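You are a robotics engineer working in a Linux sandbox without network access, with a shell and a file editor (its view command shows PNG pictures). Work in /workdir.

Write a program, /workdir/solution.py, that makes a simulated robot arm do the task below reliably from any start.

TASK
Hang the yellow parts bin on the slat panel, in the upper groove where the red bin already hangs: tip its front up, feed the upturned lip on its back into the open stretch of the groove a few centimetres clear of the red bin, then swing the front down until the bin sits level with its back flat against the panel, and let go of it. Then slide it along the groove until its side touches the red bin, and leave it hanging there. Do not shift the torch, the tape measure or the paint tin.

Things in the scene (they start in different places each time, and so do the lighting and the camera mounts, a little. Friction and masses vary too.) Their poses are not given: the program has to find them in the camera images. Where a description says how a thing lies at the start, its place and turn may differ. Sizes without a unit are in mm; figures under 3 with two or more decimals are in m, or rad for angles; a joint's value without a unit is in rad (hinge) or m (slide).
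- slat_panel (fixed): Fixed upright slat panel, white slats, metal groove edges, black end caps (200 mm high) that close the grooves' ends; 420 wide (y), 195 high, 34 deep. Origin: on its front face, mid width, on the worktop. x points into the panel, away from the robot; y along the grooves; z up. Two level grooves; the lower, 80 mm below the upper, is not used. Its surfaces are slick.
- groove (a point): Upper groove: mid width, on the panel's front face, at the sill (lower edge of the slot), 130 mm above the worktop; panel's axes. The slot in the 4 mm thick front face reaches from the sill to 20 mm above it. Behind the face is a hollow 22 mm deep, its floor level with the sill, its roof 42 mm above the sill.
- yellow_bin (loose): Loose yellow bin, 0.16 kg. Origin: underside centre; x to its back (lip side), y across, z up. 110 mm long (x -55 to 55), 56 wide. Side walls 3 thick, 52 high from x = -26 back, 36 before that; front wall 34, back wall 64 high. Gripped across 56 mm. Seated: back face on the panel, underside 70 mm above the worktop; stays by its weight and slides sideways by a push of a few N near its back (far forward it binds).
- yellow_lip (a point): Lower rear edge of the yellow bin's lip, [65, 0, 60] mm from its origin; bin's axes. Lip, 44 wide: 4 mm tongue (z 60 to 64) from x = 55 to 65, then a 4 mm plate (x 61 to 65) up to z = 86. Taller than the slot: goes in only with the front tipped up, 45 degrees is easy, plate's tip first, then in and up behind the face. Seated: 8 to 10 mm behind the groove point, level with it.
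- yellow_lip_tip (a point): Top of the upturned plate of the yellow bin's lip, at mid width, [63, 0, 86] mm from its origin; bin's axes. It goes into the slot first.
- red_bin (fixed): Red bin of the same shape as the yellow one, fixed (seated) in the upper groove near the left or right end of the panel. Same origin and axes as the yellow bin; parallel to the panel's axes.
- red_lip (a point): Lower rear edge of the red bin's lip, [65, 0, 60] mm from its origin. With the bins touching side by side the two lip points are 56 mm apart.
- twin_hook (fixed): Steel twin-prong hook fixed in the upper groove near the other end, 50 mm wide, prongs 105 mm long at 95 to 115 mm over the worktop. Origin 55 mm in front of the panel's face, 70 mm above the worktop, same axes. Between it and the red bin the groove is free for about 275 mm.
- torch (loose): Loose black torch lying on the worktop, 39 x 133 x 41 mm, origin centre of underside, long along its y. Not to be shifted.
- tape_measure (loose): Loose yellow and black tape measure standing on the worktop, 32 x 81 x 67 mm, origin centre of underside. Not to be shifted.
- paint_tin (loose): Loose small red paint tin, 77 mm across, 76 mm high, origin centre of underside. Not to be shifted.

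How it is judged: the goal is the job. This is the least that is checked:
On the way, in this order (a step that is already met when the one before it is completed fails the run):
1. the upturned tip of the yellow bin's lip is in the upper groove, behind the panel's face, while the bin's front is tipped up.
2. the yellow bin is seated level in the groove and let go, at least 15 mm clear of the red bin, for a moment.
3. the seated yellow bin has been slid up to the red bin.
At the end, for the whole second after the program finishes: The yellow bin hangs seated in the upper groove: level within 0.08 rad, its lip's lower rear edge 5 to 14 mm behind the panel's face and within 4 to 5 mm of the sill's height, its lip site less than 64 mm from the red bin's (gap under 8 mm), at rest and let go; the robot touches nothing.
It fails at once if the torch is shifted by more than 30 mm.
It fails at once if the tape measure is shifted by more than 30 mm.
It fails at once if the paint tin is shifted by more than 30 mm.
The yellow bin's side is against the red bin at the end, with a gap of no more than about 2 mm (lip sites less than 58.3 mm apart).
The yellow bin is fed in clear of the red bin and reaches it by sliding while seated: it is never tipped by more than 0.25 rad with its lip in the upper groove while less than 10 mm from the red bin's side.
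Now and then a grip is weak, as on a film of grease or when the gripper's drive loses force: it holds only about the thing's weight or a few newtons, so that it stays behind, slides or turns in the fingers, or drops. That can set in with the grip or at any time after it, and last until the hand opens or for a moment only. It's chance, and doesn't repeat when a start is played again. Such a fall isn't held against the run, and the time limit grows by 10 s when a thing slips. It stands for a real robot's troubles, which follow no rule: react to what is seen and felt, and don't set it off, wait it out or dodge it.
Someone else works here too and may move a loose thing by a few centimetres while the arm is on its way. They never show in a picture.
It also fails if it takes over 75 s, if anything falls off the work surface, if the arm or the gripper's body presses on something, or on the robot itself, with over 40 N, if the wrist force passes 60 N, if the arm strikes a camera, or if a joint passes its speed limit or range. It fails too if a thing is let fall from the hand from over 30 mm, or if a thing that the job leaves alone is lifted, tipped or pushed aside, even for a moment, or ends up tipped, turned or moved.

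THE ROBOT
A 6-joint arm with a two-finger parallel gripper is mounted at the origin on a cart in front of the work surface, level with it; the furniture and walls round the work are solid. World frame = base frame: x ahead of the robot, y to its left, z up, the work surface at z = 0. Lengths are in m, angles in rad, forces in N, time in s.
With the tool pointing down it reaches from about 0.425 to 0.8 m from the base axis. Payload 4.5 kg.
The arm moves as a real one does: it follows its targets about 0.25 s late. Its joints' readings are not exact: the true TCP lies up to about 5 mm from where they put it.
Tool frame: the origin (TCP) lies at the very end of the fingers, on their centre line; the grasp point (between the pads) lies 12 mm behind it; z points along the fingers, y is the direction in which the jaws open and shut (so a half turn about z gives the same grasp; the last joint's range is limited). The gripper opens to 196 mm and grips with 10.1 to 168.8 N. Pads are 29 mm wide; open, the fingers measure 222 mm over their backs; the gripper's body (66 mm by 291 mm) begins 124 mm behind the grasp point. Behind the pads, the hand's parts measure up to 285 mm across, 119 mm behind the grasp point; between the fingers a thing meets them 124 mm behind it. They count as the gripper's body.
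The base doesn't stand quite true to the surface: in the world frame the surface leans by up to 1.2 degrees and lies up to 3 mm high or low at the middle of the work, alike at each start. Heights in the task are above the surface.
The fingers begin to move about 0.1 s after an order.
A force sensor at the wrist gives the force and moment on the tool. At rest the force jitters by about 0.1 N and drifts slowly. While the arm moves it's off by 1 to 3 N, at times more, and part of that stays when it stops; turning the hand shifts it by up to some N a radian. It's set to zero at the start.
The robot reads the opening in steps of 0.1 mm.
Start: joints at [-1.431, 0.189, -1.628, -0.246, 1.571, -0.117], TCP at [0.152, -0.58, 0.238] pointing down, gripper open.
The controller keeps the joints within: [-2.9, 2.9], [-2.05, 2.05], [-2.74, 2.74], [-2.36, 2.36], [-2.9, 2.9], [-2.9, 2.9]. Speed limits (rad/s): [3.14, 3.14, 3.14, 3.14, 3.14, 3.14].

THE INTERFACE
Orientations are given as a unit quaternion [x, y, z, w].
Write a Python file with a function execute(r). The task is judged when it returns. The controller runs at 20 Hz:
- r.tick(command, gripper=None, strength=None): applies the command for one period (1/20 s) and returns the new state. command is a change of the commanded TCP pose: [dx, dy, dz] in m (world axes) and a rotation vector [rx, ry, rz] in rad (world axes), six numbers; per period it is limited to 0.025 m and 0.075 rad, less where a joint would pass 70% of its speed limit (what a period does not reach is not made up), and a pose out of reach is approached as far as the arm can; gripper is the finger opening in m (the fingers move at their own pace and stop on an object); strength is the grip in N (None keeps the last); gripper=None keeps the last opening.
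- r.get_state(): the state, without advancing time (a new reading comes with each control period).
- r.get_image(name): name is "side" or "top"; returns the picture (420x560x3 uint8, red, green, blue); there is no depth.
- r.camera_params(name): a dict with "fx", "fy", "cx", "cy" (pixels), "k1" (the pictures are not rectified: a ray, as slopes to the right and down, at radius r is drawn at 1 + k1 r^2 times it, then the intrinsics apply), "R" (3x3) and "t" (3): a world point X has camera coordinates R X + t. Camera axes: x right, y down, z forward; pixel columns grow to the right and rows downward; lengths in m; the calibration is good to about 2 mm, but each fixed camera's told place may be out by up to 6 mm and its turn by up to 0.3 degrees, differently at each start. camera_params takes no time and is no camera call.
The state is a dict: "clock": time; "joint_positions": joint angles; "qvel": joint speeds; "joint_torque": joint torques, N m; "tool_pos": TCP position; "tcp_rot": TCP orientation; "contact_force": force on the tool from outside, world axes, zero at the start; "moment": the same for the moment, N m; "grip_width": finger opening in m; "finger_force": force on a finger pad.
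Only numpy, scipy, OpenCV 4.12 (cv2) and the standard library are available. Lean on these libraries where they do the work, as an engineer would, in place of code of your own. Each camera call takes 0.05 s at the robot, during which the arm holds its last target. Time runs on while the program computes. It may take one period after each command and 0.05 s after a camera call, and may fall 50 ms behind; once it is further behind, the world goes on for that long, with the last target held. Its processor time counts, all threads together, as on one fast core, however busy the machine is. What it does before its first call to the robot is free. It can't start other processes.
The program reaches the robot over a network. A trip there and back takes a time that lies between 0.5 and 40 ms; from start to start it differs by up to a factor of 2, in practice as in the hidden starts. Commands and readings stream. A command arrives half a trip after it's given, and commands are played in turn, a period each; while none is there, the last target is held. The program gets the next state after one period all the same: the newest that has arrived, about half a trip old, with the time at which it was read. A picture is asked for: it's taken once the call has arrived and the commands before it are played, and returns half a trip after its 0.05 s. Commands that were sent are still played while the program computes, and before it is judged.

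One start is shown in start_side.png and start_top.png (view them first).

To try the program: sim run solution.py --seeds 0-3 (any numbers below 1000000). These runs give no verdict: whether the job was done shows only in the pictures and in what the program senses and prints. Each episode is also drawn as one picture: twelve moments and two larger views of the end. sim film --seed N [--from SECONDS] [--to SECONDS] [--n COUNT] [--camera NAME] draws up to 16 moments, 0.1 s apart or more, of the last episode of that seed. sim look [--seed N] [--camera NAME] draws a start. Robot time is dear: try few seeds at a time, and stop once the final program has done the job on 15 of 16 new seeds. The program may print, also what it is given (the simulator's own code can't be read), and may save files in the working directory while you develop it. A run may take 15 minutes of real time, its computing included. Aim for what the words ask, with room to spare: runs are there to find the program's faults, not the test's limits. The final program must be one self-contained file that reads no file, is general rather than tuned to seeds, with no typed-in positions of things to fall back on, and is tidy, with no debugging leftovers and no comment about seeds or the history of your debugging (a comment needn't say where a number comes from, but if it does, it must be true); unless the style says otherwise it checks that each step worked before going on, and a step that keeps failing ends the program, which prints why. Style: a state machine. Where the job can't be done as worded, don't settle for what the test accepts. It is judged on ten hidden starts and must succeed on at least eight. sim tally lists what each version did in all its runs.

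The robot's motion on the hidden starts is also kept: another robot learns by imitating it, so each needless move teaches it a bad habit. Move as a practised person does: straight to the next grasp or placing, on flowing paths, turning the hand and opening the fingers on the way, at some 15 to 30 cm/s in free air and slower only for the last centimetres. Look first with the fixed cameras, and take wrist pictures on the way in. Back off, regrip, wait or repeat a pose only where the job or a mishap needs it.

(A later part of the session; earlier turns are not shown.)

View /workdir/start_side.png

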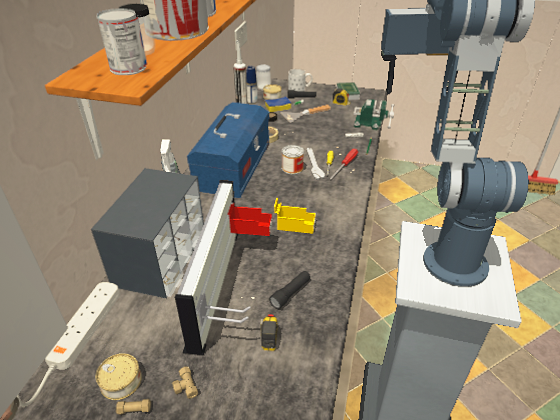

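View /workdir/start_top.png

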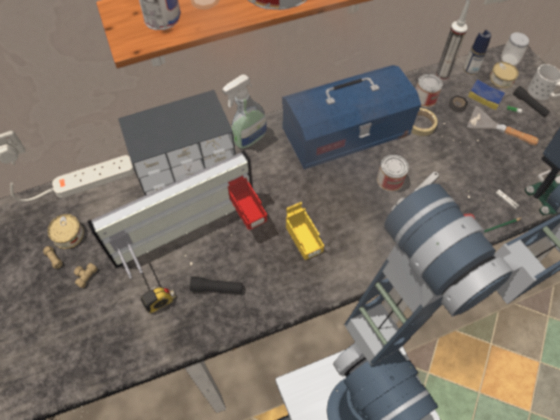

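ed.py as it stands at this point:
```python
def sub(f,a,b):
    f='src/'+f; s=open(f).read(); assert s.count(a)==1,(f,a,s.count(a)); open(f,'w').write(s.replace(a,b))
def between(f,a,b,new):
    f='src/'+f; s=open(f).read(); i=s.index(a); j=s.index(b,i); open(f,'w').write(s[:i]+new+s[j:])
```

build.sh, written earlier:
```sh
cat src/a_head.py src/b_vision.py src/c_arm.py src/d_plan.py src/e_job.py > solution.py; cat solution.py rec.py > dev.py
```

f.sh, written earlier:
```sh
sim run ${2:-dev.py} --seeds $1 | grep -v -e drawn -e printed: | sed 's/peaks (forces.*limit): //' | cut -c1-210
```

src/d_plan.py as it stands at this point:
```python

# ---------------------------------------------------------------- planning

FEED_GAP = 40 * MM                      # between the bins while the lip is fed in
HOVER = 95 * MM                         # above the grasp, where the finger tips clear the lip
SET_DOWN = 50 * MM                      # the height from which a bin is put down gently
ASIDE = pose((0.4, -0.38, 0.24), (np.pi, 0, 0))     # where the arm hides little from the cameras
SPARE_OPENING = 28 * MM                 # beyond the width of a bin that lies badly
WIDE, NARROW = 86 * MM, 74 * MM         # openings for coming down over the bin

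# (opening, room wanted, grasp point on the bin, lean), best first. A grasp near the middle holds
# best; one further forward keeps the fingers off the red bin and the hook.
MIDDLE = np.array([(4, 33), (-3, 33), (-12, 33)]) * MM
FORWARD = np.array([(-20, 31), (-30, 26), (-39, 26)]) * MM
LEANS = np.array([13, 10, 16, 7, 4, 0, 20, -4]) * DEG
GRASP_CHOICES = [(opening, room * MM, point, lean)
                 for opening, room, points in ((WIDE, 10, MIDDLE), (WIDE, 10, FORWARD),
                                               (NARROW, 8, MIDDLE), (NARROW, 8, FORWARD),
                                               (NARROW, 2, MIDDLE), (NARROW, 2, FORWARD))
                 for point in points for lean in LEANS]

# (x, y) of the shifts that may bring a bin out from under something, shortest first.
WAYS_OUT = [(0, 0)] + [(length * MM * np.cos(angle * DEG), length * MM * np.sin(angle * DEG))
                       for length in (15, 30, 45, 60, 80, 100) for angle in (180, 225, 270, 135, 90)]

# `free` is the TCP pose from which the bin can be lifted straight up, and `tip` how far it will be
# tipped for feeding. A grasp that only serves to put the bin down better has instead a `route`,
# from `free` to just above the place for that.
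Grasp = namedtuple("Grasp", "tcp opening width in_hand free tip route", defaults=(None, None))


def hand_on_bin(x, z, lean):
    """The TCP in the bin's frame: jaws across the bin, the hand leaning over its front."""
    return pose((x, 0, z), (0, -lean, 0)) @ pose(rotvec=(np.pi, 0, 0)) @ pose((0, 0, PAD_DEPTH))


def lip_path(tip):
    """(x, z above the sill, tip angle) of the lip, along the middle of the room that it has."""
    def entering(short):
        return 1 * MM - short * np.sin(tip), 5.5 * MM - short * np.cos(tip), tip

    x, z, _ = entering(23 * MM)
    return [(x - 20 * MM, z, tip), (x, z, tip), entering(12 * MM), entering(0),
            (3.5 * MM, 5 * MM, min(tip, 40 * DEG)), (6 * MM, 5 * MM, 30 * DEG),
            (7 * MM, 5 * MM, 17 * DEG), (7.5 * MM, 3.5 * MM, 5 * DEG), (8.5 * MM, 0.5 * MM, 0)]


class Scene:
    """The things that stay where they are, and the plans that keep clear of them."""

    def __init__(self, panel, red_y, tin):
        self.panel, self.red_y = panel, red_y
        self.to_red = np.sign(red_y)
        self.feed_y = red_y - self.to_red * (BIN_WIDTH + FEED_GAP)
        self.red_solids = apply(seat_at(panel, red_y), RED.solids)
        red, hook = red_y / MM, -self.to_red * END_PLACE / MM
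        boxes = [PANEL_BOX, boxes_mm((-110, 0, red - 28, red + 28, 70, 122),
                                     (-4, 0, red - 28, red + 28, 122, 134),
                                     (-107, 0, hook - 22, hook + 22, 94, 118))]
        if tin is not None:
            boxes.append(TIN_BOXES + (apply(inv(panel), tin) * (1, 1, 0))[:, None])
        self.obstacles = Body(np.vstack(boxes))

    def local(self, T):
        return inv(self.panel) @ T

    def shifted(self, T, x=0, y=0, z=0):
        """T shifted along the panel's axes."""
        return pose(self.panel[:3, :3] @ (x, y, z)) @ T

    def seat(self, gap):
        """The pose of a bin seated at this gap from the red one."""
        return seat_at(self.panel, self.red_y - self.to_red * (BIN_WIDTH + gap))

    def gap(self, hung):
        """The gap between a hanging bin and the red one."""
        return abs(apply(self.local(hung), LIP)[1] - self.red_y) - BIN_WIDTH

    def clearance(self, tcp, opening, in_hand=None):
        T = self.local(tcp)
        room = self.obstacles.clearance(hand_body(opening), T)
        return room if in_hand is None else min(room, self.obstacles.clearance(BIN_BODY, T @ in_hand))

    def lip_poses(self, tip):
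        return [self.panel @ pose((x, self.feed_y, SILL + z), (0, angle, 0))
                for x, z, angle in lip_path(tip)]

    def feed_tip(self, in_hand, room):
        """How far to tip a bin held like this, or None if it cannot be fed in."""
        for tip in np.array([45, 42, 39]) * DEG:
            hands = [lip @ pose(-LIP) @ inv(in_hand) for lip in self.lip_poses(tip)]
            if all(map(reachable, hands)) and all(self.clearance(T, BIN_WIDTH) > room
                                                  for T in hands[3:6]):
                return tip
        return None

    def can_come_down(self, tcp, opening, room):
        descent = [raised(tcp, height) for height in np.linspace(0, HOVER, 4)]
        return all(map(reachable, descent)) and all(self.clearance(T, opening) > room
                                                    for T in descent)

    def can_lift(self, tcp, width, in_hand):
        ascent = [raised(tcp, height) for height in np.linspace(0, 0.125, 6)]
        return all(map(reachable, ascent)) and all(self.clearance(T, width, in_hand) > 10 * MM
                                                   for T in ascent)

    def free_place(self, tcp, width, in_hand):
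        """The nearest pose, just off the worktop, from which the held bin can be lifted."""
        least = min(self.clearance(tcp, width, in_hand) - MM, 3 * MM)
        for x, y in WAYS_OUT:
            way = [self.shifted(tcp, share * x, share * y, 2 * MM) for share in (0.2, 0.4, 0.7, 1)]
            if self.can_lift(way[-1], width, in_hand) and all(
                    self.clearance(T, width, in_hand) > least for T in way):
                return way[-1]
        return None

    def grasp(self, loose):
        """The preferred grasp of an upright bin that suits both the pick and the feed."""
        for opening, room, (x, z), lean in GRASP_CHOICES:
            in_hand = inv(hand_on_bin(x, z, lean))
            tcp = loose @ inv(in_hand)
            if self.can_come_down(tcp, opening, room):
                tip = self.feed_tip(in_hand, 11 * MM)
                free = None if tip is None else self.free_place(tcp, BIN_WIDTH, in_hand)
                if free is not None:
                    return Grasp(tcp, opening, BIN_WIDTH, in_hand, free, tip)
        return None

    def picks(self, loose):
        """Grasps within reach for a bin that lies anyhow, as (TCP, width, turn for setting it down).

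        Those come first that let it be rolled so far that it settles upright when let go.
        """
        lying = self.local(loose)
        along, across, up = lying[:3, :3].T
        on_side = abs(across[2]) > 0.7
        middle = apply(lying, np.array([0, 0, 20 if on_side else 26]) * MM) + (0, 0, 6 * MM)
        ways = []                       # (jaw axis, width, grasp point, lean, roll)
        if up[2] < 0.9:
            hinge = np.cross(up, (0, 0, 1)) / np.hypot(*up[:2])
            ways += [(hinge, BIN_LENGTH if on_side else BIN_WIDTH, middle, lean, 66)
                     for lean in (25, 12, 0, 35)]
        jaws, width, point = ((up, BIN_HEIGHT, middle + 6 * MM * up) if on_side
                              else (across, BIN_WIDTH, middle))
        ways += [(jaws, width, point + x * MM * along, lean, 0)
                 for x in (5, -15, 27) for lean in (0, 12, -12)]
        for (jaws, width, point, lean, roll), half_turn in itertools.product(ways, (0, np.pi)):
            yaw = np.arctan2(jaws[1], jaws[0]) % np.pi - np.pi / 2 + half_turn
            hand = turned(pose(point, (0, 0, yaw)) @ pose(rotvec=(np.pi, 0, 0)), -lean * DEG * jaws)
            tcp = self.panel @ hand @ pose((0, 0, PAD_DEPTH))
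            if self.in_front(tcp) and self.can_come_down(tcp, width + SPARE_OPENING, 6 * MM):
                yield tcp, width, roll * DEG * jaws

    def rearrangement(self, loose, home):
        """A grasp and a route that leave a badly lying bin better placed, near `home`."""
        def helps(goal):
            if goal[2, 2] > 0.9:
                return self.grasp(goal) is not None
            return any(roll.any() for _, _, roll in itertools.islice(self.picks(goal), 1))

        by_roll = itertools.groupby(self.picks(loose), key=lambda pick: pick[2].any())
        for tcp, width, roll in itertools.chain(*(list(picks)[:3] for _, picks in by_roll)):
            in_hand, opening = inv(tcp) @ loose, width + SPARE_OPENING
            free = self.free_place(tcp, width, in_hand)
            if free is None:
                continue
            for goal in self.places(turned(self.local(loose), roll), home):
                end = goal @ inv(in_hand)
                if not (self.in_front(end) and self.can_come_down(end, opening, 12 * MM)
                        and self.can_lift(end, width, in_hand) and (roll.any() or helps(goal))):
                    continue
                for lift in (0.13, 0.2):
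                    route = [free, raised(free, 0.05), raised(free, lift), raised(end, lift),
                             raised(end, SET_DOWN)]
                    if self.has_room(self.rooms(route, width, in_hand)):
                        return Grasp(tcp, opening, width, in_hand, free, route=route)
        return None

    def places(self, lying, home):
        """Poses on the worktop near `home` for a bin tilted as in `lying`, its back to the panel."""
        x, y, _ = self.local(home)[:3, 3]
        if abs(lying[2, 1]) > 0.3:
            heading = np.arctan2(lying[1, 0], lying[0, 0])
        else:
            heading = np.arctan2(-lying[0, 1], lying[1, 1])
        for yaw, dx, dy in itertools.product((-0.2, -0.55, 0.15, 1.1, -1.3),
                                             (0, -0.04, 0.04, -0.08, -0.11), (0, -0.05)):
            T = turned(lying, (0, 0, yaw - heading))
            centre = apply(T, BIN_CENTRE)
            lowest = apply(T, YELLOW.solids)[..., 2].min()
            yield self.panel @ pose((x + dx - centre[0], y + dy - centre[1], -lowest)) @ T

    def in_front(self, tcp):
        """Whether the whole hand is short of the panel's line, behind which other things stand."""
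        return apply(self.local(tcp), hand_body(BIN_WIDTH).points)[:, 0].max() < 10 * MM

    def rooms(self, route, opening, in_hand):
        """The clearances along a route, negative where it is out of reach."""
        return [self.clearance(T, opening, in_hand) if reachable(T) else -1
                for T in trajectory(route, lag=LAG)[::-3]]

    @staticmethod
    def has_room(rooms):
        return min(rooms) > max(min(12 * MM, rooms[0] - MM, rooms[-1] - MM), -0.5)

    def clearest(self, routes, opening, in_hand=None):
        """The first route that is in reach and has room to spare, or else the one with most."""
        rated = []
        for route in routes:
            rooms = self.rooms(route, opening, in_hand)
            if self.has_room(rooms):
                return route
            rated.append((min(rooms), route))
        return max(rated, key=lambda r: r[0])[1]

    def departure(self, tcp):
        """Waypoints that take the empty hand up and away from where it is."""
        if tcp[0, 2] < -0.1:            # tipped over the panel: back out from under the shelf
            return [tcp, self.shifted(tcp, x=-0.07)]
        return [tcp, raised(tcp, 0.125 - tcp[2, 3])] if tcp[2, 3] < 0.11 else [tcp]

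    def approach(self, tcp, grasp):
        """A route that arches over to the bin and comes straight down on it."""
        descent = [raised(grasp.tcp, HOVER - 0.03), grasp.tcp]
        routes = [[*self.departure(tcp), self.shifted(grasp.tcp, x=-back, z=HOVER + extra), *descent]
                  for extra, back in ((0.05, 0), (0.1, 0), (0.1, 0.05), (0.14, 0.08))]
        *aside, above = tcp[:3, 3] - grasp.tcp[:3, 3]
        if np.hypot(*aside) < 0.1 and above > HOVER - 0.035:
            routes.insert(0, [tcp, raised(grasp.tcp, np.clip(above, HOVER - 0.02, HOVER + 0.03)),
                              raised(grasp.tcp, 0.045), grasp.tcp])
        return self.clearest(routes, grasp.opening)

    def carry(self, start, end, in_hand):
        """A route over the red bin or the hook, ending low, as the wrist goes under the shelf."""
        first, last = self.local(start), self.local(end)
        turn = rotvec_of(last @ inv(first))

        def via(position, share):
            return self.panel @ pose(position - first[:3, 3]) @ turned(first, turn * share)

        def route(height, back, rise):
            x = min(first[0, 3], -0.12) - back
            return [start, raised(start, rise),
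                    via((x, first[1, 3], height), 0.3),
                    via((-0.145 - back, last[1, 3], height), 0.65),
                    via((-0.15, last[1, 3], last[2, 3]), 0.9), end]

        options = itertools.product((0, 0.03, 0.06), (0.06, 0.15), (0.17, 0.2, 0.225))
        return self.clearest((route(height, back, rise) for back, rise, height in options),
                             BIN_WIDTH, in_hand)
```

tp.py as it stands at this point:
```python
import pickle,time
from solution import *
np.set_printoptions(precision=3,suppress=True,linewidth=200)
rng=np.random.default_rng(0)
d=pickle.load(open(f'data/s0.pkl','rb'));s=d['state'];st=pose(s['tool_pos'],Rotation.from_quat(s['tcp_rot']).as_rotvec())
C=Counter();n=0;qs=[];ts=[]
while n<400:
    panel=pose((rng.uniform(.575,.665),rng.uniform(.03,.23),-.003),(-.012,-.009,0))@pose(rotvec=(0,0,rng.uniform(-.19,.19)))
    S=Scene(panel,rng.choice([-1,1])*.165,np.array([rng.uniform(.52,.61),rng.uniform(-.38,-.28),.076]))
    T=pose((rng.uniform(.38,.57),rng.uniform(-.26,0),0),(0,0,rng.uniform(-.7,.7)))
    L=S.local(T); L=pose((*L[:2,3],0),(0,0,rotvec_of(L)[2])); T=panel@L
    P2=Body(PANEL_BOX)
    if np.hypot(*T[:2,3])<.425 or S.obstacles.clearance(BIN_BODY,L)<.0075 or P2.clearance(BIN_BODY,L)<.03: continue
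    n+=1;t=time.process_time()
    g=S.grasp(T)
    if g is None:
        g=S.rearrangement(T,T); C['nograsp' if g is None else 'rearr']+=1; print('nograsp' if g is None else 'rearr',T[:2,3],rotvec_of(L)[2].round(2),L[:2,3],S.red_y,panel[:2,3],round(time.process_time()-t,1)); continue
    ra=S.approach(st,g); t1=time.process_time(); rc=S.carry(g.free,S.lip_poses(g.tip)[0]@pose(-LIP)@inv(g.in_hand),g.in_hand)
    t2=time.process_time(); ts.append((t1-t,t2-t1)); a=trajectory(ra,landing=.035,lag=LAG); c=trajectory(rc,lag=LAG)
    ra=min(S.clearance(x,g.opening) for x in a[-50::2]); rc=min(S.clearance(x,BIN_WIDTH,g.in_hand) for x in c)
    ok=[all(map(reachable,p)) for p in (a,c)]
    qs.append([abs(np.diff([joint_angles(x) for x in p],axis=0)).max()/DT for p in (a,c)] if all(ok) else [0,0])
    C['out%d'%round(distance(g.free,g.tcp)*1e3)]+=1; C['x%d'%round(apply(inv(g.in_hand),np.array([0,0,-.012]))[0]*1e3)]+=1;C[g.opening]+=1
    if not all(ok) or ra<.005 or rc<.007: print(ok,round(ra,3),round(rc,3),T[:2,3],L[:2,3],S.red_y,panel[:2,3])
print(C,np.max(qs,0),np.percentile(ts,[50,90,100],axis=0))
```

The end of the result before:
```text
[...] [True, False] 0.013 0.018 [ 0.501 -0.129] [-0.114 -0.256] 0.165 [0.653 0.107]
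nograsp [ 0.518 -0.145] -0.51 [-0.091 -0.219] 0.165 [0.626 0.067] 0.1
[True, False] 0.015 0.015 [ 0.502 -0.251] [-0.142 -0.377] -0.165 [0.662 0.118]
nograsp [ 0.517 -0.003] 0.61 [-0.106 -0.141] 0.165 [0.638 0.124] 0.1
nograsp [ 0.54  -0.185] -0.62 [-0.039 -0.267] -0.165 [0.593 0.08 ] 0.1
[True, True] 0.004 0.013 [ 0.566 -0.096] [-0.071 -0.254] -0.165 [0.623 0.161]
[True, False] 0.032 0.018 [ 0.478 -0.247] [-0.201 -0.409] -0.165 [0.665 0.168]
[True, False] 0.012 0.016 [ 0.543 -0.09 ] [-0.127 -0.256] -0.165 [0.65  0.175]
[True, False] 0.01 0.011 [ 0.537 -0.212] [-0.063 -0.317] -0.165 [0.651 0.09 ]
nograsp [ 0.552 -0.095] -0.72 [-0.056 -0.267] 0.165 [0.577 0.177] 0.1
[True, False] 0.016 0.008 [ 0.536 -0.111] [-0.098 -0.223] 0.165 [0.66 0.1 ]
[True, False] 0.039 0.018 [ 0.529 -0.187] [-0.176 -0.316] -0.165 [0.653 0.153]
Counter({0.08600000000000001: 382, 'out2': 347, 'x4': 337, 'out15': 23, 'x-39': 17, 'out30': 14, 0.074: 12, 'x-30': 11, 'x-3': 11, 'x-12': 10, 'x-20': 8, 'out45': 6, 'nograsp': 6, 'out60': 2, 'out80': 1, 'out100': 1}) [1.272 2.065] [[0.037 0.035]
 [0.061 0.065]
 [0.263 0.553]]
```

```bash
cd /workdir; python3 - <<'E'
from ed import *
sub('d_plan.py','via((-0.15, last[1, 3], last[2, 3]), 0.9)','via((-0.155 - back, last[1, 3], last[2, 3]), 0.9)')
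sub('d_plan.py','for x in (5, -15, 27) for lean in (0, 12, -12)]','for lean in (0, 12, -12, 28, -28) for x in (5, -15, 27, -38)]')
E
sh build.sh; OMP_NUM_THREADS=1 python3 tp.py; sh f.sh 20 | grep -v -e ' look ' -e ' release ' -e key -e ' reach  ' -e Done; sh f.sh 26 | grep -v -e ' look ' -e ' release ' -e key -e ' reach  ' -e Done
```

```text
[True, True] 0.003 0.017 [ 0.557 -0.243] [ 0.056 -0.413] 0.165 [0.578 0.174]
[True, False] 0.015 0.012 [ 0.512 -0.079] [-0.126 -0.215] -0.165 [0.641 0.134]
[True, False] 0.03 0.018 [ 0.56  -0.091] [-0.15  -0.278] -0.165 [0.661 0.208]
nograsp [ 0.553 -0.104] -0.58 [-0.097 -0.227] 0.165 [0.646 0.124] 0.2
[True, False] 0.02 0.017 [ 0.553 -0.11 ] [-0.145 -0.276] -0.165 [0.656 0.184]
nograsp [ 0.535 -0.084] -0.63 [-0.037 -0.284] 0.165 [0.59  0.197] 0.1
nograsp [ 0.518 -0.145] -0.51 [-0.091 -0.219] 0.165 [0.626 0.067] 0.1
[True, False] 0.015 0.016 [ 0.502 -0.251] [-0.142 -0.377] -0.165 [0.662 0.118]
nograsp [ 0.517 -0.003] 0.61 [-0.106 -0.141] 0.165 [0.638 0.124] 0.1
nograsp [ 0.54  -0.185] -0.62 [-0.039 -0.267] -0.165 [0.593 0.08 ] 0.1
[True, True] 0.004 0.013 [ 0.566 -0.096] [-0.071 -0.254] -0.165 [0.623 0.161]
[True, False] 0.032 0.018 [ 0.478 -0.247] [-0.201 -0.409] -0.165 [0.665 0.168]
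[True, False] 0.012 0.016 [ 0.543 -0.09 ] [-0.127 -0.256] -0.165 [0.65  0.175]
[True, False] 0.01 0.011 [ 0.537 -0.212] [-0.063 -0.317] -0.165 [0.651 0.09 ]
nograsp [ 0.552 -0.095] -0.72 [-0.056 -0.267] 0.165 [0.577 0.177] 0.1
[True, False] 0.016 0.008 [ 0.536 -0.111] [-0.098 -0.223] 0.165 [0.66 0.1 ]
[True, False] 0.039 0.018 [ 0.529 -0.187] [-0.176 -0.316] -0.165 [0.653 0.153]
Counter({0.08600000000000001: 382, 'out2': 347, 'x4': 337, 'out15': 23, 'x-39': 17, 'out30': 14, 0.074: 12, 'x-30': 11, 'x-3': 11, 'x-12': 10, 'x-20': 8, 'out45': 6, 'nograsp': 6, 'out60': 2, 'out80': 1, 'out100': 1}) [1.272 2.065] [[0.029 0.034]
 [0.054 0.057]
 [0.178 0.502]]
seed 20: ran (21.77 s, 0.34 s of it while the program computed)
  {'wrist_N': 8.74, 'joint_speed': 0.42}; upsets: ['yellow_bin was moved 26 mm at 2.8 s']
    3.5 s: the bin has been moved; next: reach
      5.3 grip     F 4.0 lean 13 x 4 open 86 tip 45 ff 33
      5.6 draw_out F 7.0 [  0. -60.   2.]
      6.5 carry    F 6.7 minff 35
      9.4 aim      F 3.8 shift [ 6.7 -8.1 -0.1] slip [-1.9 -0.  -0.9] [ 0.  -0.8 -0.1] q 0.90
     10.2 hook_in  F 3.7 minff 20
     14.1 seat     F 3.7  lip [  9.8  60.1 130.3] rot [ 0.  0. -0.] gap 41.7 iou 0.85
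     15.0 slide    F 5.0 end 0.9
     18.8 withdraw F 7.4  lip [ 10.1 101.  129.4] rot [ 0.  -0.1  0. ] gap 0.9 iou 0.88
1 run
seed 26: ran (21.14 s, 0.28 s of it while the program computed)
  {'wrist_N': 8.96, 'joint_speed': 0.55}
      4.9 grip     F 3.6 lean 13 x -12 open 86 tip 45 ff 34
      5.2 draw_out F 3.0 [ -0. -45.   2.]
      6.0 carry    F 4.1 minff 10
      8.7 aim      F 2.4 shift [ 0.6 -1.2 -1.1] slip [-1.6 -0.  -0.2] [ 0.  -0.3 -0.1] q 0.92
      9.5 hook_in  F 2.0 minff 20
     13.5 seat     F 5.3  lip [  9.5  67.9 131. ] rot [0. 0. 0.] gap 40.6 iou 0.83
     14.4 slide    F 5.1 end 1.2
     18.2 withdraw F 8.3  lip [ 10.5 108.5 129.3] rot [ 0.  -0.1  0. ] gap 0.0 iou 0.89
1 run
```

```bash
cd /workdir; sed -e 's/^    if not all(ok) or.*/    top=np.array([x[:3,3]-.372*x[:3,2]+.03*np.sqrt(abs(1-x[:3,2]**2)) for x in c]); SH.append(np.hypot(np.maximum(.713-top[:,0],0),np.maximum(.515-top[:,2],0)).min()); Q.append(max((abs(joint_angles(x))-JOINT_LIMITS).max() for x in a+c))/' -e 's/^C=Counter()/SH=[];Q=[];C=Counter()/' tp.py > tp2.py; echo 'print(np.sort(SH)[:10],np.max(Q))' >> tp2.py; OMP_NUM_THREADS=1 python3 tp2.py | tail -1;  sh f.sh 30-37 | grep -v -e ' look ' -e ' release ' -e key -e ' reach  ' -e Done -e 'draw_out F 0.0'
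```

```text
[0.011 0.012 0.013 0.013 0.017 0.017 0.018 0.018 0.018 0.018] -0.050325539637422256
seed 30: ran (1.77 s, 0.34 s of it while the program computed)
  {'wrist_N': 0.05, 'joint_speed': 0.0}
    Stopped: the bin lies upright where no grasp has both room and reach.
seed 31: ran (19.91 s, 0.39 s of it while the program computed)
  {'wrist_N': 24.39, 'joint_speed': 0.57}; upsets: ['yellow_bin was moved 18 mm at 2.6 s']
    3.1 s: the bin has been moved; next: reach
      4.8 grip     F 4.5 lean 13 x 4 open 86 tip 45 ff 34
      5.2 carry    F 4.9 minff 17
      7.5 aim      F 4.4 shift [ 5.1 -5.4  1.4] slip [-7.7 -0.  -5.4] [-0.   0.7 -0. ] q 0.88
      8.3 hook_in  F 2.2 minff 20
     12.5 seat     F21.7  lip [ 10.  -74.5 129.5] rot [-0. -0. -0.] gap 37.2 iou 0.88
     13.3 slide    F 6.2 end 1.4
     17.0 withdraw F 7.8  lip [   9.  -111.2  129.8] rot [-0.  -0.2 -0.1] gap 0.5 iou 0.89
seed 32: ran (20.1 s, 0.29 s of it while the program computed)
  {'wrist_N': 10.51, 'joint_speed': 0.54}
      4.5 grip     F 2.6 lean 13 x 4 open 86 tip 45 ff 34
      4.8 carry    F 5.6 minff 29
      7.7 aim      F 4.5 shift [4.8 4.5 0.6] slip [-6.   0.   0.9] [ 0.1 -0.3 -0. ] q 0.84
      8.5 hook_in  F 1.8 minff 20
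     12.5 seat     F 4.2  lip [ 10.   72.8 131.2] rot [ 0.   0.2 -0. ] gap 39.5 iou 0.83
     13.5 slide    F 5.1 end 1.0
     17.2 withdraw F 9.5  lip [ 10.3 112.2 129.4] rot [-0.  -0.1  0. ] gap 0.2 iou 0.86
seed 33: ran (20.81 s, 0.51 s of it while the program computed)
  {'wrist_N': 17.16, 'joint_speed': 0.38}; upsets: ['yellow_bin was moved 18 mm at 3.4 s']
    3.7 s: the bin has been moved; next: reach
      5.6 grip     F 3.1 lean 13 x 4 open 86 tip 45 ff 34
      5.9 carry    F 6.5 minff 35
      8.6 aim      F 6.2 shift [ 1.6 -2.6  0.4] slip [ 0.7  0.  -0.8] [ 0.1 -0.2 -0.1] q 0.90
      9.3 hook_in  F 4.6 minff 20
     13.3 seat     F15.9  lip [  9.3 -70.  131.5] rot [ 0.   0.1 -0.1] gap 39.5 iou 0.85
     14.1 slide    F 4.5 end 1.6
     17.8 withdraw F 5.9  lip [   8.9 -108.3  130. ] rot [-0.  -0.1 -0.1] gap 1.1 iou 0.90
seed 34: ran (20.88 s, 0.34 s of it while the program computed)
  {'wrist_N': 18.26, 'joint_speed': 0.55}
      5.0 grip     F 3.1 lean 13 x 4 open 86 tip 45 ff 35
      5.4 carry    F 5.6 minff 35
      8.3 aim      F 2.7 shift [ 1.  -3.7  1.4] slip [ 1.   0.  -2.4] [ 0.2 -0.3 -0.3] q 0.92
      9.1 hook_in  F 1.8 minff 20
     13.1 seat     F10.9  lip [ 10.   68.2 130.8] rot [ 0.   0.1 -0. ] gap 41.3 iou 0.80
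     13.9 slide    F 7.5 end -0.9
     17.9 withdraw F11.2  lip [  9.9 109.7 129.8] rot [-0.  -0.2 -0. ] gap -0.3 iou 0.89
seed 35: ran (20.61 s, 0.41 s of it while the program computed)
  {'wrist_N': 9.99, 'joint_speed': 0.45}; upsets: ['yellow_bin was moved 22 mm at 2.1 s']
    2.8 s: the bin has been moved; next: reach
      4.5 grip     F 4.1 lean 13 x 4 open 86 tip 45 ff 33
      4.8 carry    F 5.7 minff 35
      8.1 aim      F 5.5 shift [ 3.  -2.  -1.8] slip [-4.1  0.  -1.7] [-0.1 -0.2  0. ] q 0.93
      8.9 hook_in  F 3.1 minff 20
     12.9 seat     F 7.4  lip [  9.2  61.7 130.8] rot [ 0.   0.1 -0. ] gap 40.6 iou 0.84
     14.1 slide    F 6.2 end 2.1
     17.7 withdraw F 9.4  lip [  9.9 101.7 129.2] rot [ 0.  -0.1  0. ] gap 0.6 iou 0.88
seed 36: ran (19.52 s, 0.18 s of it while the program computed)
  {'wrist_N': 15.23, 'joint_speed': 0.57}
      4.2 grip     F 5.6 lean 10 x 4 open 86 tip 45 ff 34
      4.5 carry    F 4.7 minff 35
      7.0 aim      F 4.4 shift [ 1.3 -4.8  1.1] slip [-4.3 -0.  -3.5] [ 0.   0.3 -0.1] q 0.86
      7.8 hook_in  F 2.3 minff 20
     11.9 seat     F 8.0  lip [  9.8 -73.6 131.1] rot [ 0.  -0.1 -0.1] gap 39.0 iou 0.88
     12.7 slide    F 4.4 end 0.4
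     16.5 withdraw F 6.6  lip [   9.6 -113.3  129.2] rot [-0.1 -0.2 -0. ] gap -0.7 iou 0.91
seed 37: ran (20.03 s, 0.22 s of it while the program computed)
  {'wrist_N': 6.16, 'joint_speed': 0.57}
      4.9 grip     F 4.0 lean 13 x 4 open 86 tip 45 ff 34
      5.2 carry    F 5.2 minff 35
      7.7 aim      F 3.1 shift [ 8.9 -2.2  1.5] slip [-10.4  -0.   -2.3] [ 0.  -0.6 -0.1] q 0.92
      8.5 hook_in  F 4.7 minff 20
     12.6 seat     F 3.6  lip [  9.7 -74.7 130.7] rot [ 0.   0.1 -0. ] gap 38.4 iou 0.88
     13.3 slide    F 3.7 end 0.7
     17.1 withdraw F 5.9  lip [   9.3 -112.9  129.3] rot [-0.1 -0.2 -0. ] gap 0.2 iou 0.92
8 run
```

```bash
cd /workdir; sh build.sh; wc -l src/*; cat src/a_head.py src/c_arm.py src/d_plan.py; ls -lt data | head -12
```

```bash
cd /workdir; cat src/e_job.py
```

```bash
cd /workdir; cat src/b_vision.py; cat rec.py f.sh
```

```text
  122 src/a_head.py
  389 src/b_vision.py
  170 src/c_arm.py
  251 src/d_plan.py
  352 src/e_job.py
 1284 total
"""Hang the yellow bin in the slat panel's upper groove and slide it up to the red bin.

Box models of the bins and the panel are fitted to the edges in both fixed cameras. The held
bin is measured again next to the groove, so that the errors of the cameras and of the arm
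cancel, and the wrist force guides the last millimetres. `Job` is the state machine.

Poses are 4x4 matrices. Units are m, rad, N and s.
"""
import itertools
from collections import Counter, namedtuple
from functools import cache

import cv2
import numpy as np
from scipy.interpolate import BSpline
from scipy.optimize import least_squares
from scipy.signal import lfilter
from scipy.spatial.transform import Rotation

MM = 1e-3
DEG = np.pi / 180
DT = 0.05
CAMERAS = ("side", "top")


# ---------------------------------------------------------------- geometry

def pose(position=(0, 0, 0), rotvec=(0, 0, 0)):
    T = np.eye(4)
    T[:3, :3] = cv2.Rodrigues(np.array(rotvec, float))[0]
    T[:3, 3] = position
    return T


def inv(T):
    return np.linalg.inv(T)


def apply(T, points):
    return points @ T[:3, :3].T + T[:3, 3]


def rotvec_of(T):
    return Rotation.from_matrix(T[:3, :3]).as_rotvec()


def distance(A, B):
    return np.linalg.norm(A[:3, 3] - B[:3, 3])


def raised(T, height):
    return pose((0, 0, height)) @ T


def turned(T, rotvec):
    """T turned about its own origin, by a rotation vector in the outer axes."""
    return pose(T[:3, 3], rotvec) @ pose(-T[:3, 3]) @ T


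def boxes_mm(*boxes):
    """Boxes as an array [box, axis, low/high], from (x0, x1, y0, y1, z0, z1) in mm."""
    return np.array(boxes, float).reshape(-1, 3, 2) * MM


def corners(boxes):
    return np.array([list(itertools.product(*box)) for box in boxes])


def edge_samples(boxes, spacing):
    """Points along the edges of the boxes, and the edge's direction at each."""
    points, directions = [], []
    for box, axis in itertools.product(boxes, range(3)):
        count = max(round(np.ptp(box[axis]) / spacing), 1)
        values = list(box)
        values[axis] = box[axis, 0] + np.ptp(box[axis]) * (np.arange(count) + 0.5) / count
        points += itertools.product(*values)
        directions += [np.eye(3)[axis]] * (4 * count)
    return np.array(points), np.array(directions)


class Body:
    """Boxes in one frame, for measuring clearance."""

    def __init__(self, boxes):
        self.middles, self.halves = boxes.mean(2), np.ptp(boxes, axis=2) / 2
        self.points = np.vstack([edge_samples(boxes, 10 * MM)[0], *corners(boxes)])

    def distance_to(self, points):
        """Least distance to any of the points, negative when one lies inside."""
        beyond = abs(points[:, None] - self.middles) - self.halves
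        return (np.linalg.norm(np.maximum(beyond, 0), axis=2) + np.minimum(beyond.max(2), 0)).min()

    def clearance(self, other, T):
        """Clearance to another body whose pose in this one's frame is T."""
        return min(self.distance_to(apply(T, other.points)),
                   other.distance_to(apply(inv(T), self.points)))


# The bin, in its own frame.
BIN_LENGTH, BIN_WIDTH, BIN_HEIGHT = 110 * MM, 56 * MM, 52 * MM
BIN_WALL = 3 * MM
BIN_BOXES = boxes_mm((-55, 55, -28, 28, 0, 34),
                     (-55, -26, -28, -25, 0, 36), (-55, -26, 25, 28, 0, 36),
                     (-26, 55, -28, -25, 0, 52), (-26, 55, 25, 28, 0, 52),
                     (52, 55, -28, 28, 0, 64))
LIP_BOXES = boxes_mm((55, 65, -22, 22, 60, 64), (61, 65, -22, 22, 60, 86))
BIN_BODY = Body(np.vstack([boxes_mm((-55, 55, -28, 28, 0, 52)), LIP_BOXES]))
BIN_CENTRE = np.array([0, 0, 28]) * MM
LIP = np.array([65, 0, 60]) * MM

# The panel, in its own frame.
PANEL_HEIGHT = 195 * MM
PANEL_BOX = boxes_mm((0, 36, -210, 210, 0, 195))
CAP_INSIDE = 201 * MM                   # |y| of the end caps' inner edges
END_PLACE = 165 * MM                    # about the |y| of the red bin and of the hook
SILL = 130 * MM
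SEAT = np.array([-55, 0, 70]) * MM      # origin of a seated bin, at mid width

# The paint tin, as boxes about its axis.
TIN_HEIGHT = 76 * MM
TIN_BOXES = boxes_mm((-39, 39, -14, 14, 0, 76), (-31, 31, -31, 31, 0, 76), (-14, 14, -39, 39, 0, 76))


# ---------------------------------------------------------------- the arm

JOINT_LIMITS = np.array([2.9, 2.05, 2.74, 2.36, 2.9, 2.9])
SHOULDER_HEIGHT, WRIST_OFFSET = 0.2644, 0.0701
UPPER_ARM, FOREARM, WRIST_LINK, HAND_LENGTH = 0.3739, 0.3106, 0.2245, 0.3176
HAND_HEIGHT, WRIST_RADIUS = 0.372, 0.03
HEADROOM, HEADROOM_FROM_X = 0.502, 0.695    # the limit that keeps the wrist under the wall shelf
FINGER_THICKNESS = 13 * MM
PAD_DEPTH = 12 * MM                     # from the grasp point to the TCP
STIFFNESS = 5000                        # of the arm against a contact, N/m
LAG = 0.17                              # the part of the arm's lateness that rounds corners
FIRM, YIELDING, LIGHT = 35, 20, 10.1    # grips; in the weaker ones a jammed bin slips


def joint_angles(tcp):
    """The joint angles for a TCP pose, elbow up, or None when it is out of reach."""
    axis = tcp[:3, 2]
    wrist = tcp[:3, 3] - HAND_LENGTH * axis
    radius = np.hypot(*wrist[:2])
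    if radius < 2 * WRIST_OFFSET:
        return None
    q1 = np.arctan2(wrist[1], wrist[0]) - np.arcsin(WRIST_OFFSET / radius)
    ahead, left = np.array([np.cos(q1), np.sin(q1), 0]), np.array([-np.sin(q1), np.cos(q1), 0])
    pitch = np.arctan2(-axis[2], axis @ ahead)
    out = wrist @ ahead - WRIST_LINK * np.sin(pitch)
    up = wrist[2] - WRIST_LINK * np.cos(pitch) - SHOULDER_HEIGHT
    bend = (out ** 2 + up ** 2 - UPPER_ARM ** 2 - FOREARM ** 2) / (2 * UPPER_ARM * FOREARM)
    if abs(bend) > 1:
        return None
    q3 = -np.arccos(bend)
    q2 = np.arctan2(out, up) + np.arctan2(FOREARM * np.sin(q3), UPPER_ARM + FOREARM * bend)
    link = np.sin(pitch) * ahead + (0, 0, np.cos(pitch))
    q6 = np.arctan2(-link @ tcp[:3, 1], link @ tcp[:3, 0])
    return np.array([q1, q2, q3, pitch - q2 + q3, np.arccos(-axis @ left), q6])


def reachable(tcp):
    """Whether a pose is clear of the joint limits, of the stretched elbow and of the shelf."""
    q = joint_angles(tcp)
    top = tcp[:3, 3] - HAND_HEIGHT * tcp[:3, 2] + WRIST_RADIUS * np.sqrt(abs(1 - tcp[:3, 2] ** 2))
    return (q is not None and (abs(q) < JOINT_LIMITS - 0.05).all() and q[2] < -0.45
            and (top[0] < HEADROOM_FROM_X or top[2] < HEADROOM))


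def hand_boxes(opening):
    """The two fingers and the gripper's body, in the tool frame."""
    pad, back = opening / 2 / MM, (opening / 2 + FINGER_THICKNESS) / MM
    return boxes_mm((-14.5, 14.5, pad, back, -131, 0), (-14.5, 14.5, -back, -pad, -131, 0),
                    (-33, 33, -146, 146, -250, -131))


@cache
def hand_body(opening):
    return Body(hand_boxes(opening))


def trajectory(waypoints, speed=0.27, turn_rate=0.75, landing=None, ramp=0.45, lag=0):
    """One pose per period on a spline from the first pose to the last, cutting the corners between.

    With `landing` it slows to that speed towards the end. With `lag` the poses are those that
    an arm reaches which follows that many seconds late.
    """
    first = waypoints[0]
    control = [np.r_[T[:3, 3] - first[:3, 3], rotvec_of(T @ inv(first))] for T in waypoints]
    degree = min(2, len(control) - 1)
    knots = np.r_[[0] * degree, np.linspace(0, 1, len(control) - degree + 1), [1] * degree]
    rows = BSpline(knots, control, degree)(np.linspace(0, 1, 240))

    steps = np.diff(rows, axis=0)
    lengths = np.linalg.norm(steps[:, :3], axis=1)
    brisk = np.hypot(lengths / speed, np.linalg.norm(steps[:, 3:], axis=1) / turn_rate) + 1e-9
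    done = np.cumsum(brisk) - brisk / 2
    pace = np.minimum(np.sqrt(2 * np.minimum(done, brisk.sum() - done) / ramp), 1)
    if landing is not None:
        pace = np.minimum(pace, (landing + 1.8 * (lengths.sum() - np.cumsum(lengths))) / speed)
    times = np.r_[0, np.cumsum(brisk / pace)]
    ticks = np.arange(DT, times[-1] + DT + 3 * lag, DT)
    rows = np.transpose([np.interp(ticks, times, column) for column in rows.T])
    rows = lfilter([DT], [DT + lag, -lag], rows, axis=0)
    return [pose(row[:3]) @ turned(first, row[3:]) for row in rows]


class Arm:
    """The robot, commanded by TCP poses."""

    def __init__(self, robot):
        self.robot = robot
        self.state = robot.get_state()
        self.target = self.tcp
        self.opening, self.strength = self.width, FIRM
        self.recent_forces = [self.state["contact_force"]]
        self.zero_force()

    @property
    def tcp(self):
        return pose(self.state["tool_pos"], Rotation.from_quat(self.state["tcp_rot"]).as_rotvec())

    @property
    def width(self):
        return self.state["grip_width"]

    @property
    def force(self):
        return self.state["contact_force"] - self.force_bias

    def pressed(self, limit):
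        return np.linalg.norm(self.force) > limit

    def zero_force(self):
        self.force_bias = np.mean(self.recent_forces, axis=0)

    def step(self, target=None):
        """One period towards the target, within the controller's limits."""
        target = self.target if target is None else target
        shift, turn = target[:3, 3] - self.target[:3, 3], rotvec_of(target @ inv(self.target))
        now, then = joint_angles(self.target), joint_angles(target)
        swing = 0 if now is None or then is None else abs(then - now).max()
        share = 1 / max(1, np.linalg.norm(shift) / 0.024, np.linalg.norm(turn) / 0.07, swing / 0.09)
        self.state = self.robot.tick(np.r_[shift, turn] * share, self.opening, self.strength)
        self.recent_forces = self.recent_forces[-2:] + [self.state["contact_force"]]
        self.target = pose(shift * share) @ turned(self.target, turn * share)

    def follow(self, poses, stop=lambda: False):
        """Play the poses; False if stop() cut them short."""
        for target in poses:
            self.step(target)
            if stop():
                return False
        return True

    def move(self, *waypoints, stop=lambda: False, **pace):
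        return self.follow(trajectory([self.target, *waypoints], **pace), stop)

    def wait(self, until, seconds):
        """Hold the target until the condition is met; False if that takes too long."""
        return until() or not self.follow([self.target] * round(seconds / DT), until)

    def arrive(self, within):
        self.wait(lambda: distance(self.tcp, self.target) < within, 0.6)

    def settle(self):
        self.wait(lambda: abs(self.state["qvel"]).max() < 0.012, 0.8)

    def refresh(self):
        self.state = self.robot.get_state()

    def resync(self):
        """At rest and free, take the hand's pose for the target, as a command may have been cut."""
        self.refresh()
        self.target = self.tcp

    def halt(self):
        """Take the target back to where the hand is, which ends any pressing."""
        here = self.tcp
        self.follow([here] * 4)

    def solids(self):
        """The arm as boxes in the world, for what it hides from the cameras."""
        q = self.state["joint_positions"]
        upper = pose((0, 0, SHOULDER_HEIGHT), (0, 0, q[0])) @ pose(rotvec=(0, q[1], 0))
        fore = upper @ pose((0, 0, UPPER_ARM), (0, -q[2], 0))
        wrist = fore @ pose((0, 0, FOREARM), (0, q[3], 0))
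        links = ((self.tcp, hand_boxes(self.width)),
                 (self.tcp, boxes_mm((-30, 30, -30, 30, -372, -250))),
                 (wrist, boxes_mm((-33, 33, 37, 103, 40, 195), (-45, 45, -60, 95, -45, 45))),
                 (fore, boxes_mm((-35, 35, -45, 20, 50, 270), (-52, 52, -40, 125, -52, 52))),
                 (upper, boxes_mm((-40, 40, 30, 110, 60, 320))))
        return np.vstack([apply(T, corners(boxes)) for T, boxes in links])


# ---------------------------------------------------------------- planning

FEED_GAP = 40 * MM                      # between the bins while the lip is fed in
HOVER = 95 * MM                         # above the grasp, where the finger tips clear the lip
SET_DOWN = 50 * MM                      # the height from which a bin is put down gently
ASIDE = pose((0.4, -0.38, 0.24), (np.pi, 0, 0))     # where the arm hides little from the cameras
SPARE_OPENING = 28 * MM                 # beyond the width of a bin that lies badly
WIDE, NARROW = 86 * MM, 74 * MM         # openings for coming down over the bin

# (opening, room wanted, grasp point on the bin, lean), best first. A grasp near the middle holds
# best; one further forward keeps the fingers off the red bin and the hook.
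MIDDLE = np.array([(4, 33), (-3, 33), (-12, 33)]) * MM
FORWARD = np.array([(-20, 31), (-30, 26), (-39, 26)]) * MM
LEANS = np.array([13, 10, 16, 7, 4, 0, 20, -4]) * DEG
GRASP_CHOICES = [(opening, room * MM, point, lean)
                 for opening, room, points in ((WIDE, 10, MIDDLE), (WIDE, 10, FORWARD),
                                               (NARROW, 8, MIDDLE), (NARROW, 8, FORWARD),
                                               (NARROW, 2, MIDDLE), (NARROW, 2, FORWARD))
                 for point in points for lean in LEANS]

# (x, y) of the shifts that may bring a bin out from under something, shortest first.
WAYS_OUT = [(0, 0)] + [(length * MM * np.cos(angle * DEG), length * MM * np.sin(angle * DEG))
                       for length in (15, 30, 45, 60, 80, 100) for angle in (180, 225, 270, 135, 90)]

# `free` is the TCP pose from which the bin can be lifted straight up, and `tip` how far it will be
# tipped for feeding. A grasp that only serves to put the bin down better has instead a `route`,
# from `free` to just above the place for that.
Grasp = namedtuple("Grasp", "tcp opening width in_hand free tip route", defaults=(None, None))


def hand_on_bin(x, z, lean):
    """The TCP in the bin's frame: jaws across the bin, the hand leaning over its front."""
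    return pose((x, 0, z), (0, -lean, 0)) @ pose(rotvec=(np.pi, 0, 0)) @ pose((0, 0, PAD_DEPTH))


def lip_path(tip):
    """(x, z above the sill, tip angle) of the lip, along the middle of the room that it has."""
    def entering(short):
        return 1 * MM - short * np.sin(tip), 5.5 * MM - short * np.cos(tip), tip

    x, z, _ = entering(23 * MM)
    return [(x - 20 * MM, z, tip), (x, z, tip), entering(12 * MM), entering(0),
            (3.5 * MM, 5 * MM, min(tip, 40 * DEG)), (6 * MM, 5 * MM, 30 * DEG),
            (7 * MM, 5 * MM, 17 * DEG), (7.5 * MM, 3.5 * MM, 5 * DEG), (8.5 * MM, 0.5 * MM, 0)]


class Scene:
    """The things that stay where they are, and the plans that keep clear of them."""

    def __init__(self, panel, red_y, tin):
        self.panel, self.red_y = panel, red_y
        self.to_red = np.sign(red_y)
        self.feed_y = red_y - self.to_red * (BIN_WIDTH + FEED_GAP)
        self.red_solids = apply(seat_at(panel, red_y), RED.solids)
        red, hook = red_y / MM, -self.to_red * END_PLACE / MM
        boxes = [PANEL_BOX, boxes_mm((-110, 0, red - 28, red + 28, 70, 122),
                                     (-4, 0, red - 28, red + 28, 122, 134),
                                     (-107, 0, hook - 22, hook + 22, 94, 118))]
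        if tin is not None:
            boxes.append(TIN_BOXES + (apply(inv(panel), tin) * (1, 1, 0))[:, None])
        self.obstacles = Body(np.vstack(boxes))

    def local(self, T):
        return inv(self.panel) @ T

    def shifted(self, T, x=0, y=0, z=0):
        """T shifted along the panel's axes."""
        return pose(self.panel[:3, :3] @ (x, y, z)) @ T

    def seat(self, gap):
        """The pose of a bin seated at this gap from the red one."""
        return seat_at(self.panel, self.red_y - self.to_red * (BIN_WIDTH + gap))

    def gap(self, hung):
        """The gap between a hanging bin and the red one."""
        return abs(apply(self.local(hung), LIP)[1] - self.red_y) - BIN_WIDTH

    def clearance(self, tcp, opening, in_hand=None):
        T = self.local(tcp)
        room = self.obstacles.clearance(hand_body(opening), T)
        return room if in_hand is None else min(room, self.obstacles.clearance(BIN_BODY, T @ in_hand))

    def lip_poses(self, tip):
        return [self.panel @ pose((x, self.feed_y, SILL + z), (0, angle, 0))
                for x, z, angle in lip_path(tip)]

    def feed_tip(self, in_hand, room):
        """How far to tip a bin held like this, or None if it cannot be fed in."""
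        for tip in np.array([45, 42, 39]) * DEG:
            hands = [lip @ pose(-LIP) @ inv(in_hand) for lip in self.lip_poses(tip)]
            if all(map(reachable, hands)) and all(self.clearance(T, BIN_WIDTH) > room
                                                  for T in hands[3:6]):
                return tip
        return None

    def can_come_down(self, tcp, opening, room):
        descent = [raised(tcp, height) for height in np.linspace(0, HOVER, 4)]
        return all(map(reachable, descent)) and all(self.clearance(T, opening) > room
                                                    for T in descent)

    def can_lift(self, tcp, width, in_hand):
        ascent = [raised(tcp, height) for height in np.linspace(0, 0.125, 6)]
        return all(map(reachable, ascent)) and all(self.clearance(T, width, in_hand) > 10 * MM
                                                   for T in ascent)

    def free_place(self, tcp, width, in_hand):
        """The nearest pose, just off the worktop, from which the held bin can be lifted."""
        least = min(self.clearance(tcp, width, in_hand) - MM, 3 * MM)
        for x, y in WAYS_OUT:
            way = [self.shifted(tcp, share * x, share * y, 2 * MM) for share in (0.2, 0.4, 0.7, 1)]
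            if self.can_lift(way[-1], width, in_hand) and all(
                    self.clearance(T, width, in_hand) > least for T in way):
                return way[-1]
        return None

    def grasp(self, loose):
        """The preferred grasp of an upright bin that suits both the pick and the feed."""
        for opening, room, (x, z), lean in GRASP_CHOICES:
            in_hand = inv(hand_on_bin(x, z, lean))
            tcp = loose @ inv(in_hand)
            if self.can_come_down(tcp, opening, room):
                tip = self.feed_tip(in_hand, 11 * MM)
                free = None if tip is None else self.free_place(tcp, BIN_WIDTH, in_hand)
                if free is not None:
                    return Grasp(tcp, opening, BIN_WIDTH, in_hand, free, tip)
        return None

    def picks(self, loose):
        """Grasps within reach for a bin that lies anyhow, as (TCP, width, turn for setting it down).

        Those come first that let it be rolled so far that it settles upright when let go.
        """
        lying = self.local(loose)
        along, across, up = lying[:3, :3].T
        on_side = abs(across[2]) > 0.7
        middle = apply(lying, np.array([0, 0, 20 if on_side else 26]) * MM) + (0, 0, 6 * MM)
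        ways = []                       # (jaw axis, width, grasp point, lean, roll)
        if up[2] < 0.9:
            hinge = np.cross(up, (0, 0, 1)) / np.hypot(*up[:2])
            ways += [(hinge, BIN_LENGTH if on_side else BIN_WIDTH, middle, lean, 66)
                     for lean in (25, 12, 0, 35)]
        jaws, width, point = ((up, BIN_HEIGHT, middle + 6 * MM * up) if on_side
                              else (across, BIN_WIDTH, middle))
        ways += [(jaws, width, point + x * MM * along, lean, 0)
                 for lean in (0, 12, -12, 28, -28) for x in (5, -15, 27, -38)]
        for (jaws, width, point, lean, roll), half_turn in itertools.product(ways, (0, np.pi)):
            yaw = np.arctan2(jaws[1], jaws[0]) % np.pi - np.pi / 2 + half_turn
            hand = turned(pose(point, (0, 0, yaw)) @ pose(rotvec=(np.pi, 0, 0)), -lean * DEG * jaws)
            tcp = self.panel @ hand @ pose((0, 0, PAD_DEPTH))
            if self.in_front(tcp) and self.can_come_down(tcp, width + SPARE_OPENING, 6 * MM):
                yield tcp, width, roll * DEG * jaws

    def rearrangement(self, loose, home):
        """A grasp and a route that leave a badly lying bin better placed, near `home`."""
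        def helps(goal):
            if goal[2, 2] > 0.9:
                return self.grasp(goal) is not None
            return any(roll.any() for _, _, roll in itertools.islice(self.picks(goal), 1))

        by_roll = itertools.groupby(self.picks(loose), key=lambda pick: pick[2].any())
        for tcp, width, roll in itertools.chain(*(list(picks)[:3] for _, picks in by_roll)):
            in_hand, opening = inv(tcp) @ loose, width + SPARE_OPENING
            free = self.free_place(tcp, width, in_hand)
            if free is None:
                continue
            for goal in self.places(turned(self.local(loose), roll), home):
                end = goal @ inv(in_hand)
                if not (self.in_front(end) and self.can_come_down(end, opening, 12 * MM)
                        and self.can_lift(end, width, in_hand) and (roll.any() or helps(goal))):
                    continue
                for lift in (0.13, 0.2):
                    route = [free, raised(free, 0.05), raised(free, lift), raised(end, lift),
                             raised(end, SET_DOWN)]
                    if self.has_room(self.rooms(route, width, in_hand)):
                        return Grasp(tcp, opening, width, in_hand, free, route=route)
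        return None

    def places(self, lying, home):
        """Poses on the worktop near `home` for a bin tilted as in `lying`, its back to the panel."""
        x, y, _ = self.local(home)[:3, 3]
        if abs(lying[2, 1]) > 0.3:
            heading = np.arctan2(lying[1, 0], lying[0, 0])
        else:
            heading = np.arctan2(-lying[0, 1], lying[1, 1])
        for yaw, dx, dy in itertools.product((-0.2, -0.55, 0.15, 1.1, -1.3),
                                             (0, -0.04, 0.04, -0.08, -0.11), (0, -0.05)):
            T = turned(lying, (0, 0, yaw - heading))
            centre = apply(T, BIN_CENTRE)
            lowest = apply(T, YELLOW.solids)[..., 2].min()
            yield self.panel @ pose((x + dx - centre[0], y + dy - centre[1], -lowest)) @ T

    def in_front(self, tcp):
        """Whether the whole hand is short of the panel's line, behind which other things stand."""
        return apply(self.local(tcp), hand_body(BIN_WIDTH).points)[:, 0].max() < 10 * MM

    def rooms(self, route, opening, in_hand):
        """The clearances along a route, negative where it is out of reach."""
        return [self.clearance(T, opening, in_hand) if reachable(T) else -1
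                for T in trajectory(route, lag=LAG)[::-3]]

    @staticmethod
    def has_room(rooms):
        return min(rooms) > max(min(12 * MM, rooms[0] - MM, rooms[-1] - MM), -0.5)

    def clearest(self, routes, opening, in_hand=None):
        """The first route that is in reach and has room to spare, or else the one with most."""
        rated = []
        for route in routes:
            rooms = self.rooms(route, opening, in_hand)
            if self.has_room(rooms):
                return route
            rated.append((min(rooms), route))
        return max(rated, key=lambda r: r[0])[1]

    def departure(self, tcp):
        """Waypoints that take the empty hand up and away from where it is."""
        if tcp[0, 2] < -0.1:            # tipped over the panel: back out from under the shelf
            return [tcp, self.shifted(tcp, x=-0.07)]
        return [tcp, raised(tcp, 0.125 - tcp[2, 3])] if tcp[2, 3] < 0.11 else [tcp]

    def approach(self, tcp, grasp):
        """A route that arches over to the bin and comes straight down on it."""
        descent = [raised(grasp.tcp, HOVER - 0.03), grasp.tcp]
        routes = [[*self.departure(tcp), self.shifted(grasp.tcp, x=-back, z=HOVER + extra), *descent]
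                  for extra, back in ((0.05, 0), (0.1, 0), (0.1, 0.05), (0.14, 0.08))]
        *aside, above = tcp[:3, 3] - grasp.tcp[:3, 3]
        if np.hypot(*aside) < 0.1 and above > HOVER - 0.035:
            routes.insert(0, [tcp, raised(grasp.tcp, np.clip(above, HOVER - 0.02, HOVER + 0.03)),
                              raised(grasp.tcp, 0.045), grasp.tcp])
        return self.clearest(routes, grasp.opening)

    def carry(self, start, end, in_hand):
        """A route over the red bin or the hook, ending low, as the wrist goes under the shelf."""
        first, last = self.local(start), self.local(end)
        turn = rotvec_of(last @ inv(first))

        def via(position, share):
            return self.panel @ pose(position - first[:3, 3]) @ turned(first, turn * share)

        def route(height, back, rise):
            x = min(first[0, 3], -0.12) - back
            return [start, raised(start, rise),
                    via((x, first[1, 3], height), 0.3),
                    via((-0.145 - back, last[1, 3], height), 0.65),
                    via((-0.155 - back, last[1, 3], last[2, 3]), 0.9), end]

        options = itertools.product((0, 0.03, 0.06), (0.06, 0.15), (0.17, 0.2, 0.225))
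        return self.clearest((route(height, back, rise) for back, rise, height in options),
                             BIN_WIDTH, in_hand)

total 343688
-rw-r--r-- 1 agent agent  7287245 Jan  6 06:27 run_1278257.pkl
-rw-r--r-- 1 agent agent  7281515 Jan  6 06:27 run_1279945.pkl
-rw-r--r-- 1 agent agent  7291768 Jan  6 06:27 run_1298748.pkl
-rw-r--r-- 1 agent agent  7293777 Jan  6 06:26 run_1295003.pkl
-rw-r--r-- 1 agent agent  7295496 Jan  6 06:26 run_1330607.pkl
-rw-r--r-- 1 agent agent  7287202 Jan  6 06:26 run_1298891.pkl
-rw-r--r-- 1 agent agent  7283602 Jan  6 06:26 run_1285605.pkl
-rw-r--r-- 1 agent agent  1413450 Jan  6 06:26 run_1275161.pkl
-rw-r--r-- 1 agent agent  7300509 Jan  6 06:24 run_1284596.pkl
-rw-r--r-- 1 agent agent  7308311 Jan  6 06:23 run_1294444.pkl
-rw-r--r-- 1 agent agent  7284856 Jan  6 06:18 run_1287046.pkl
```

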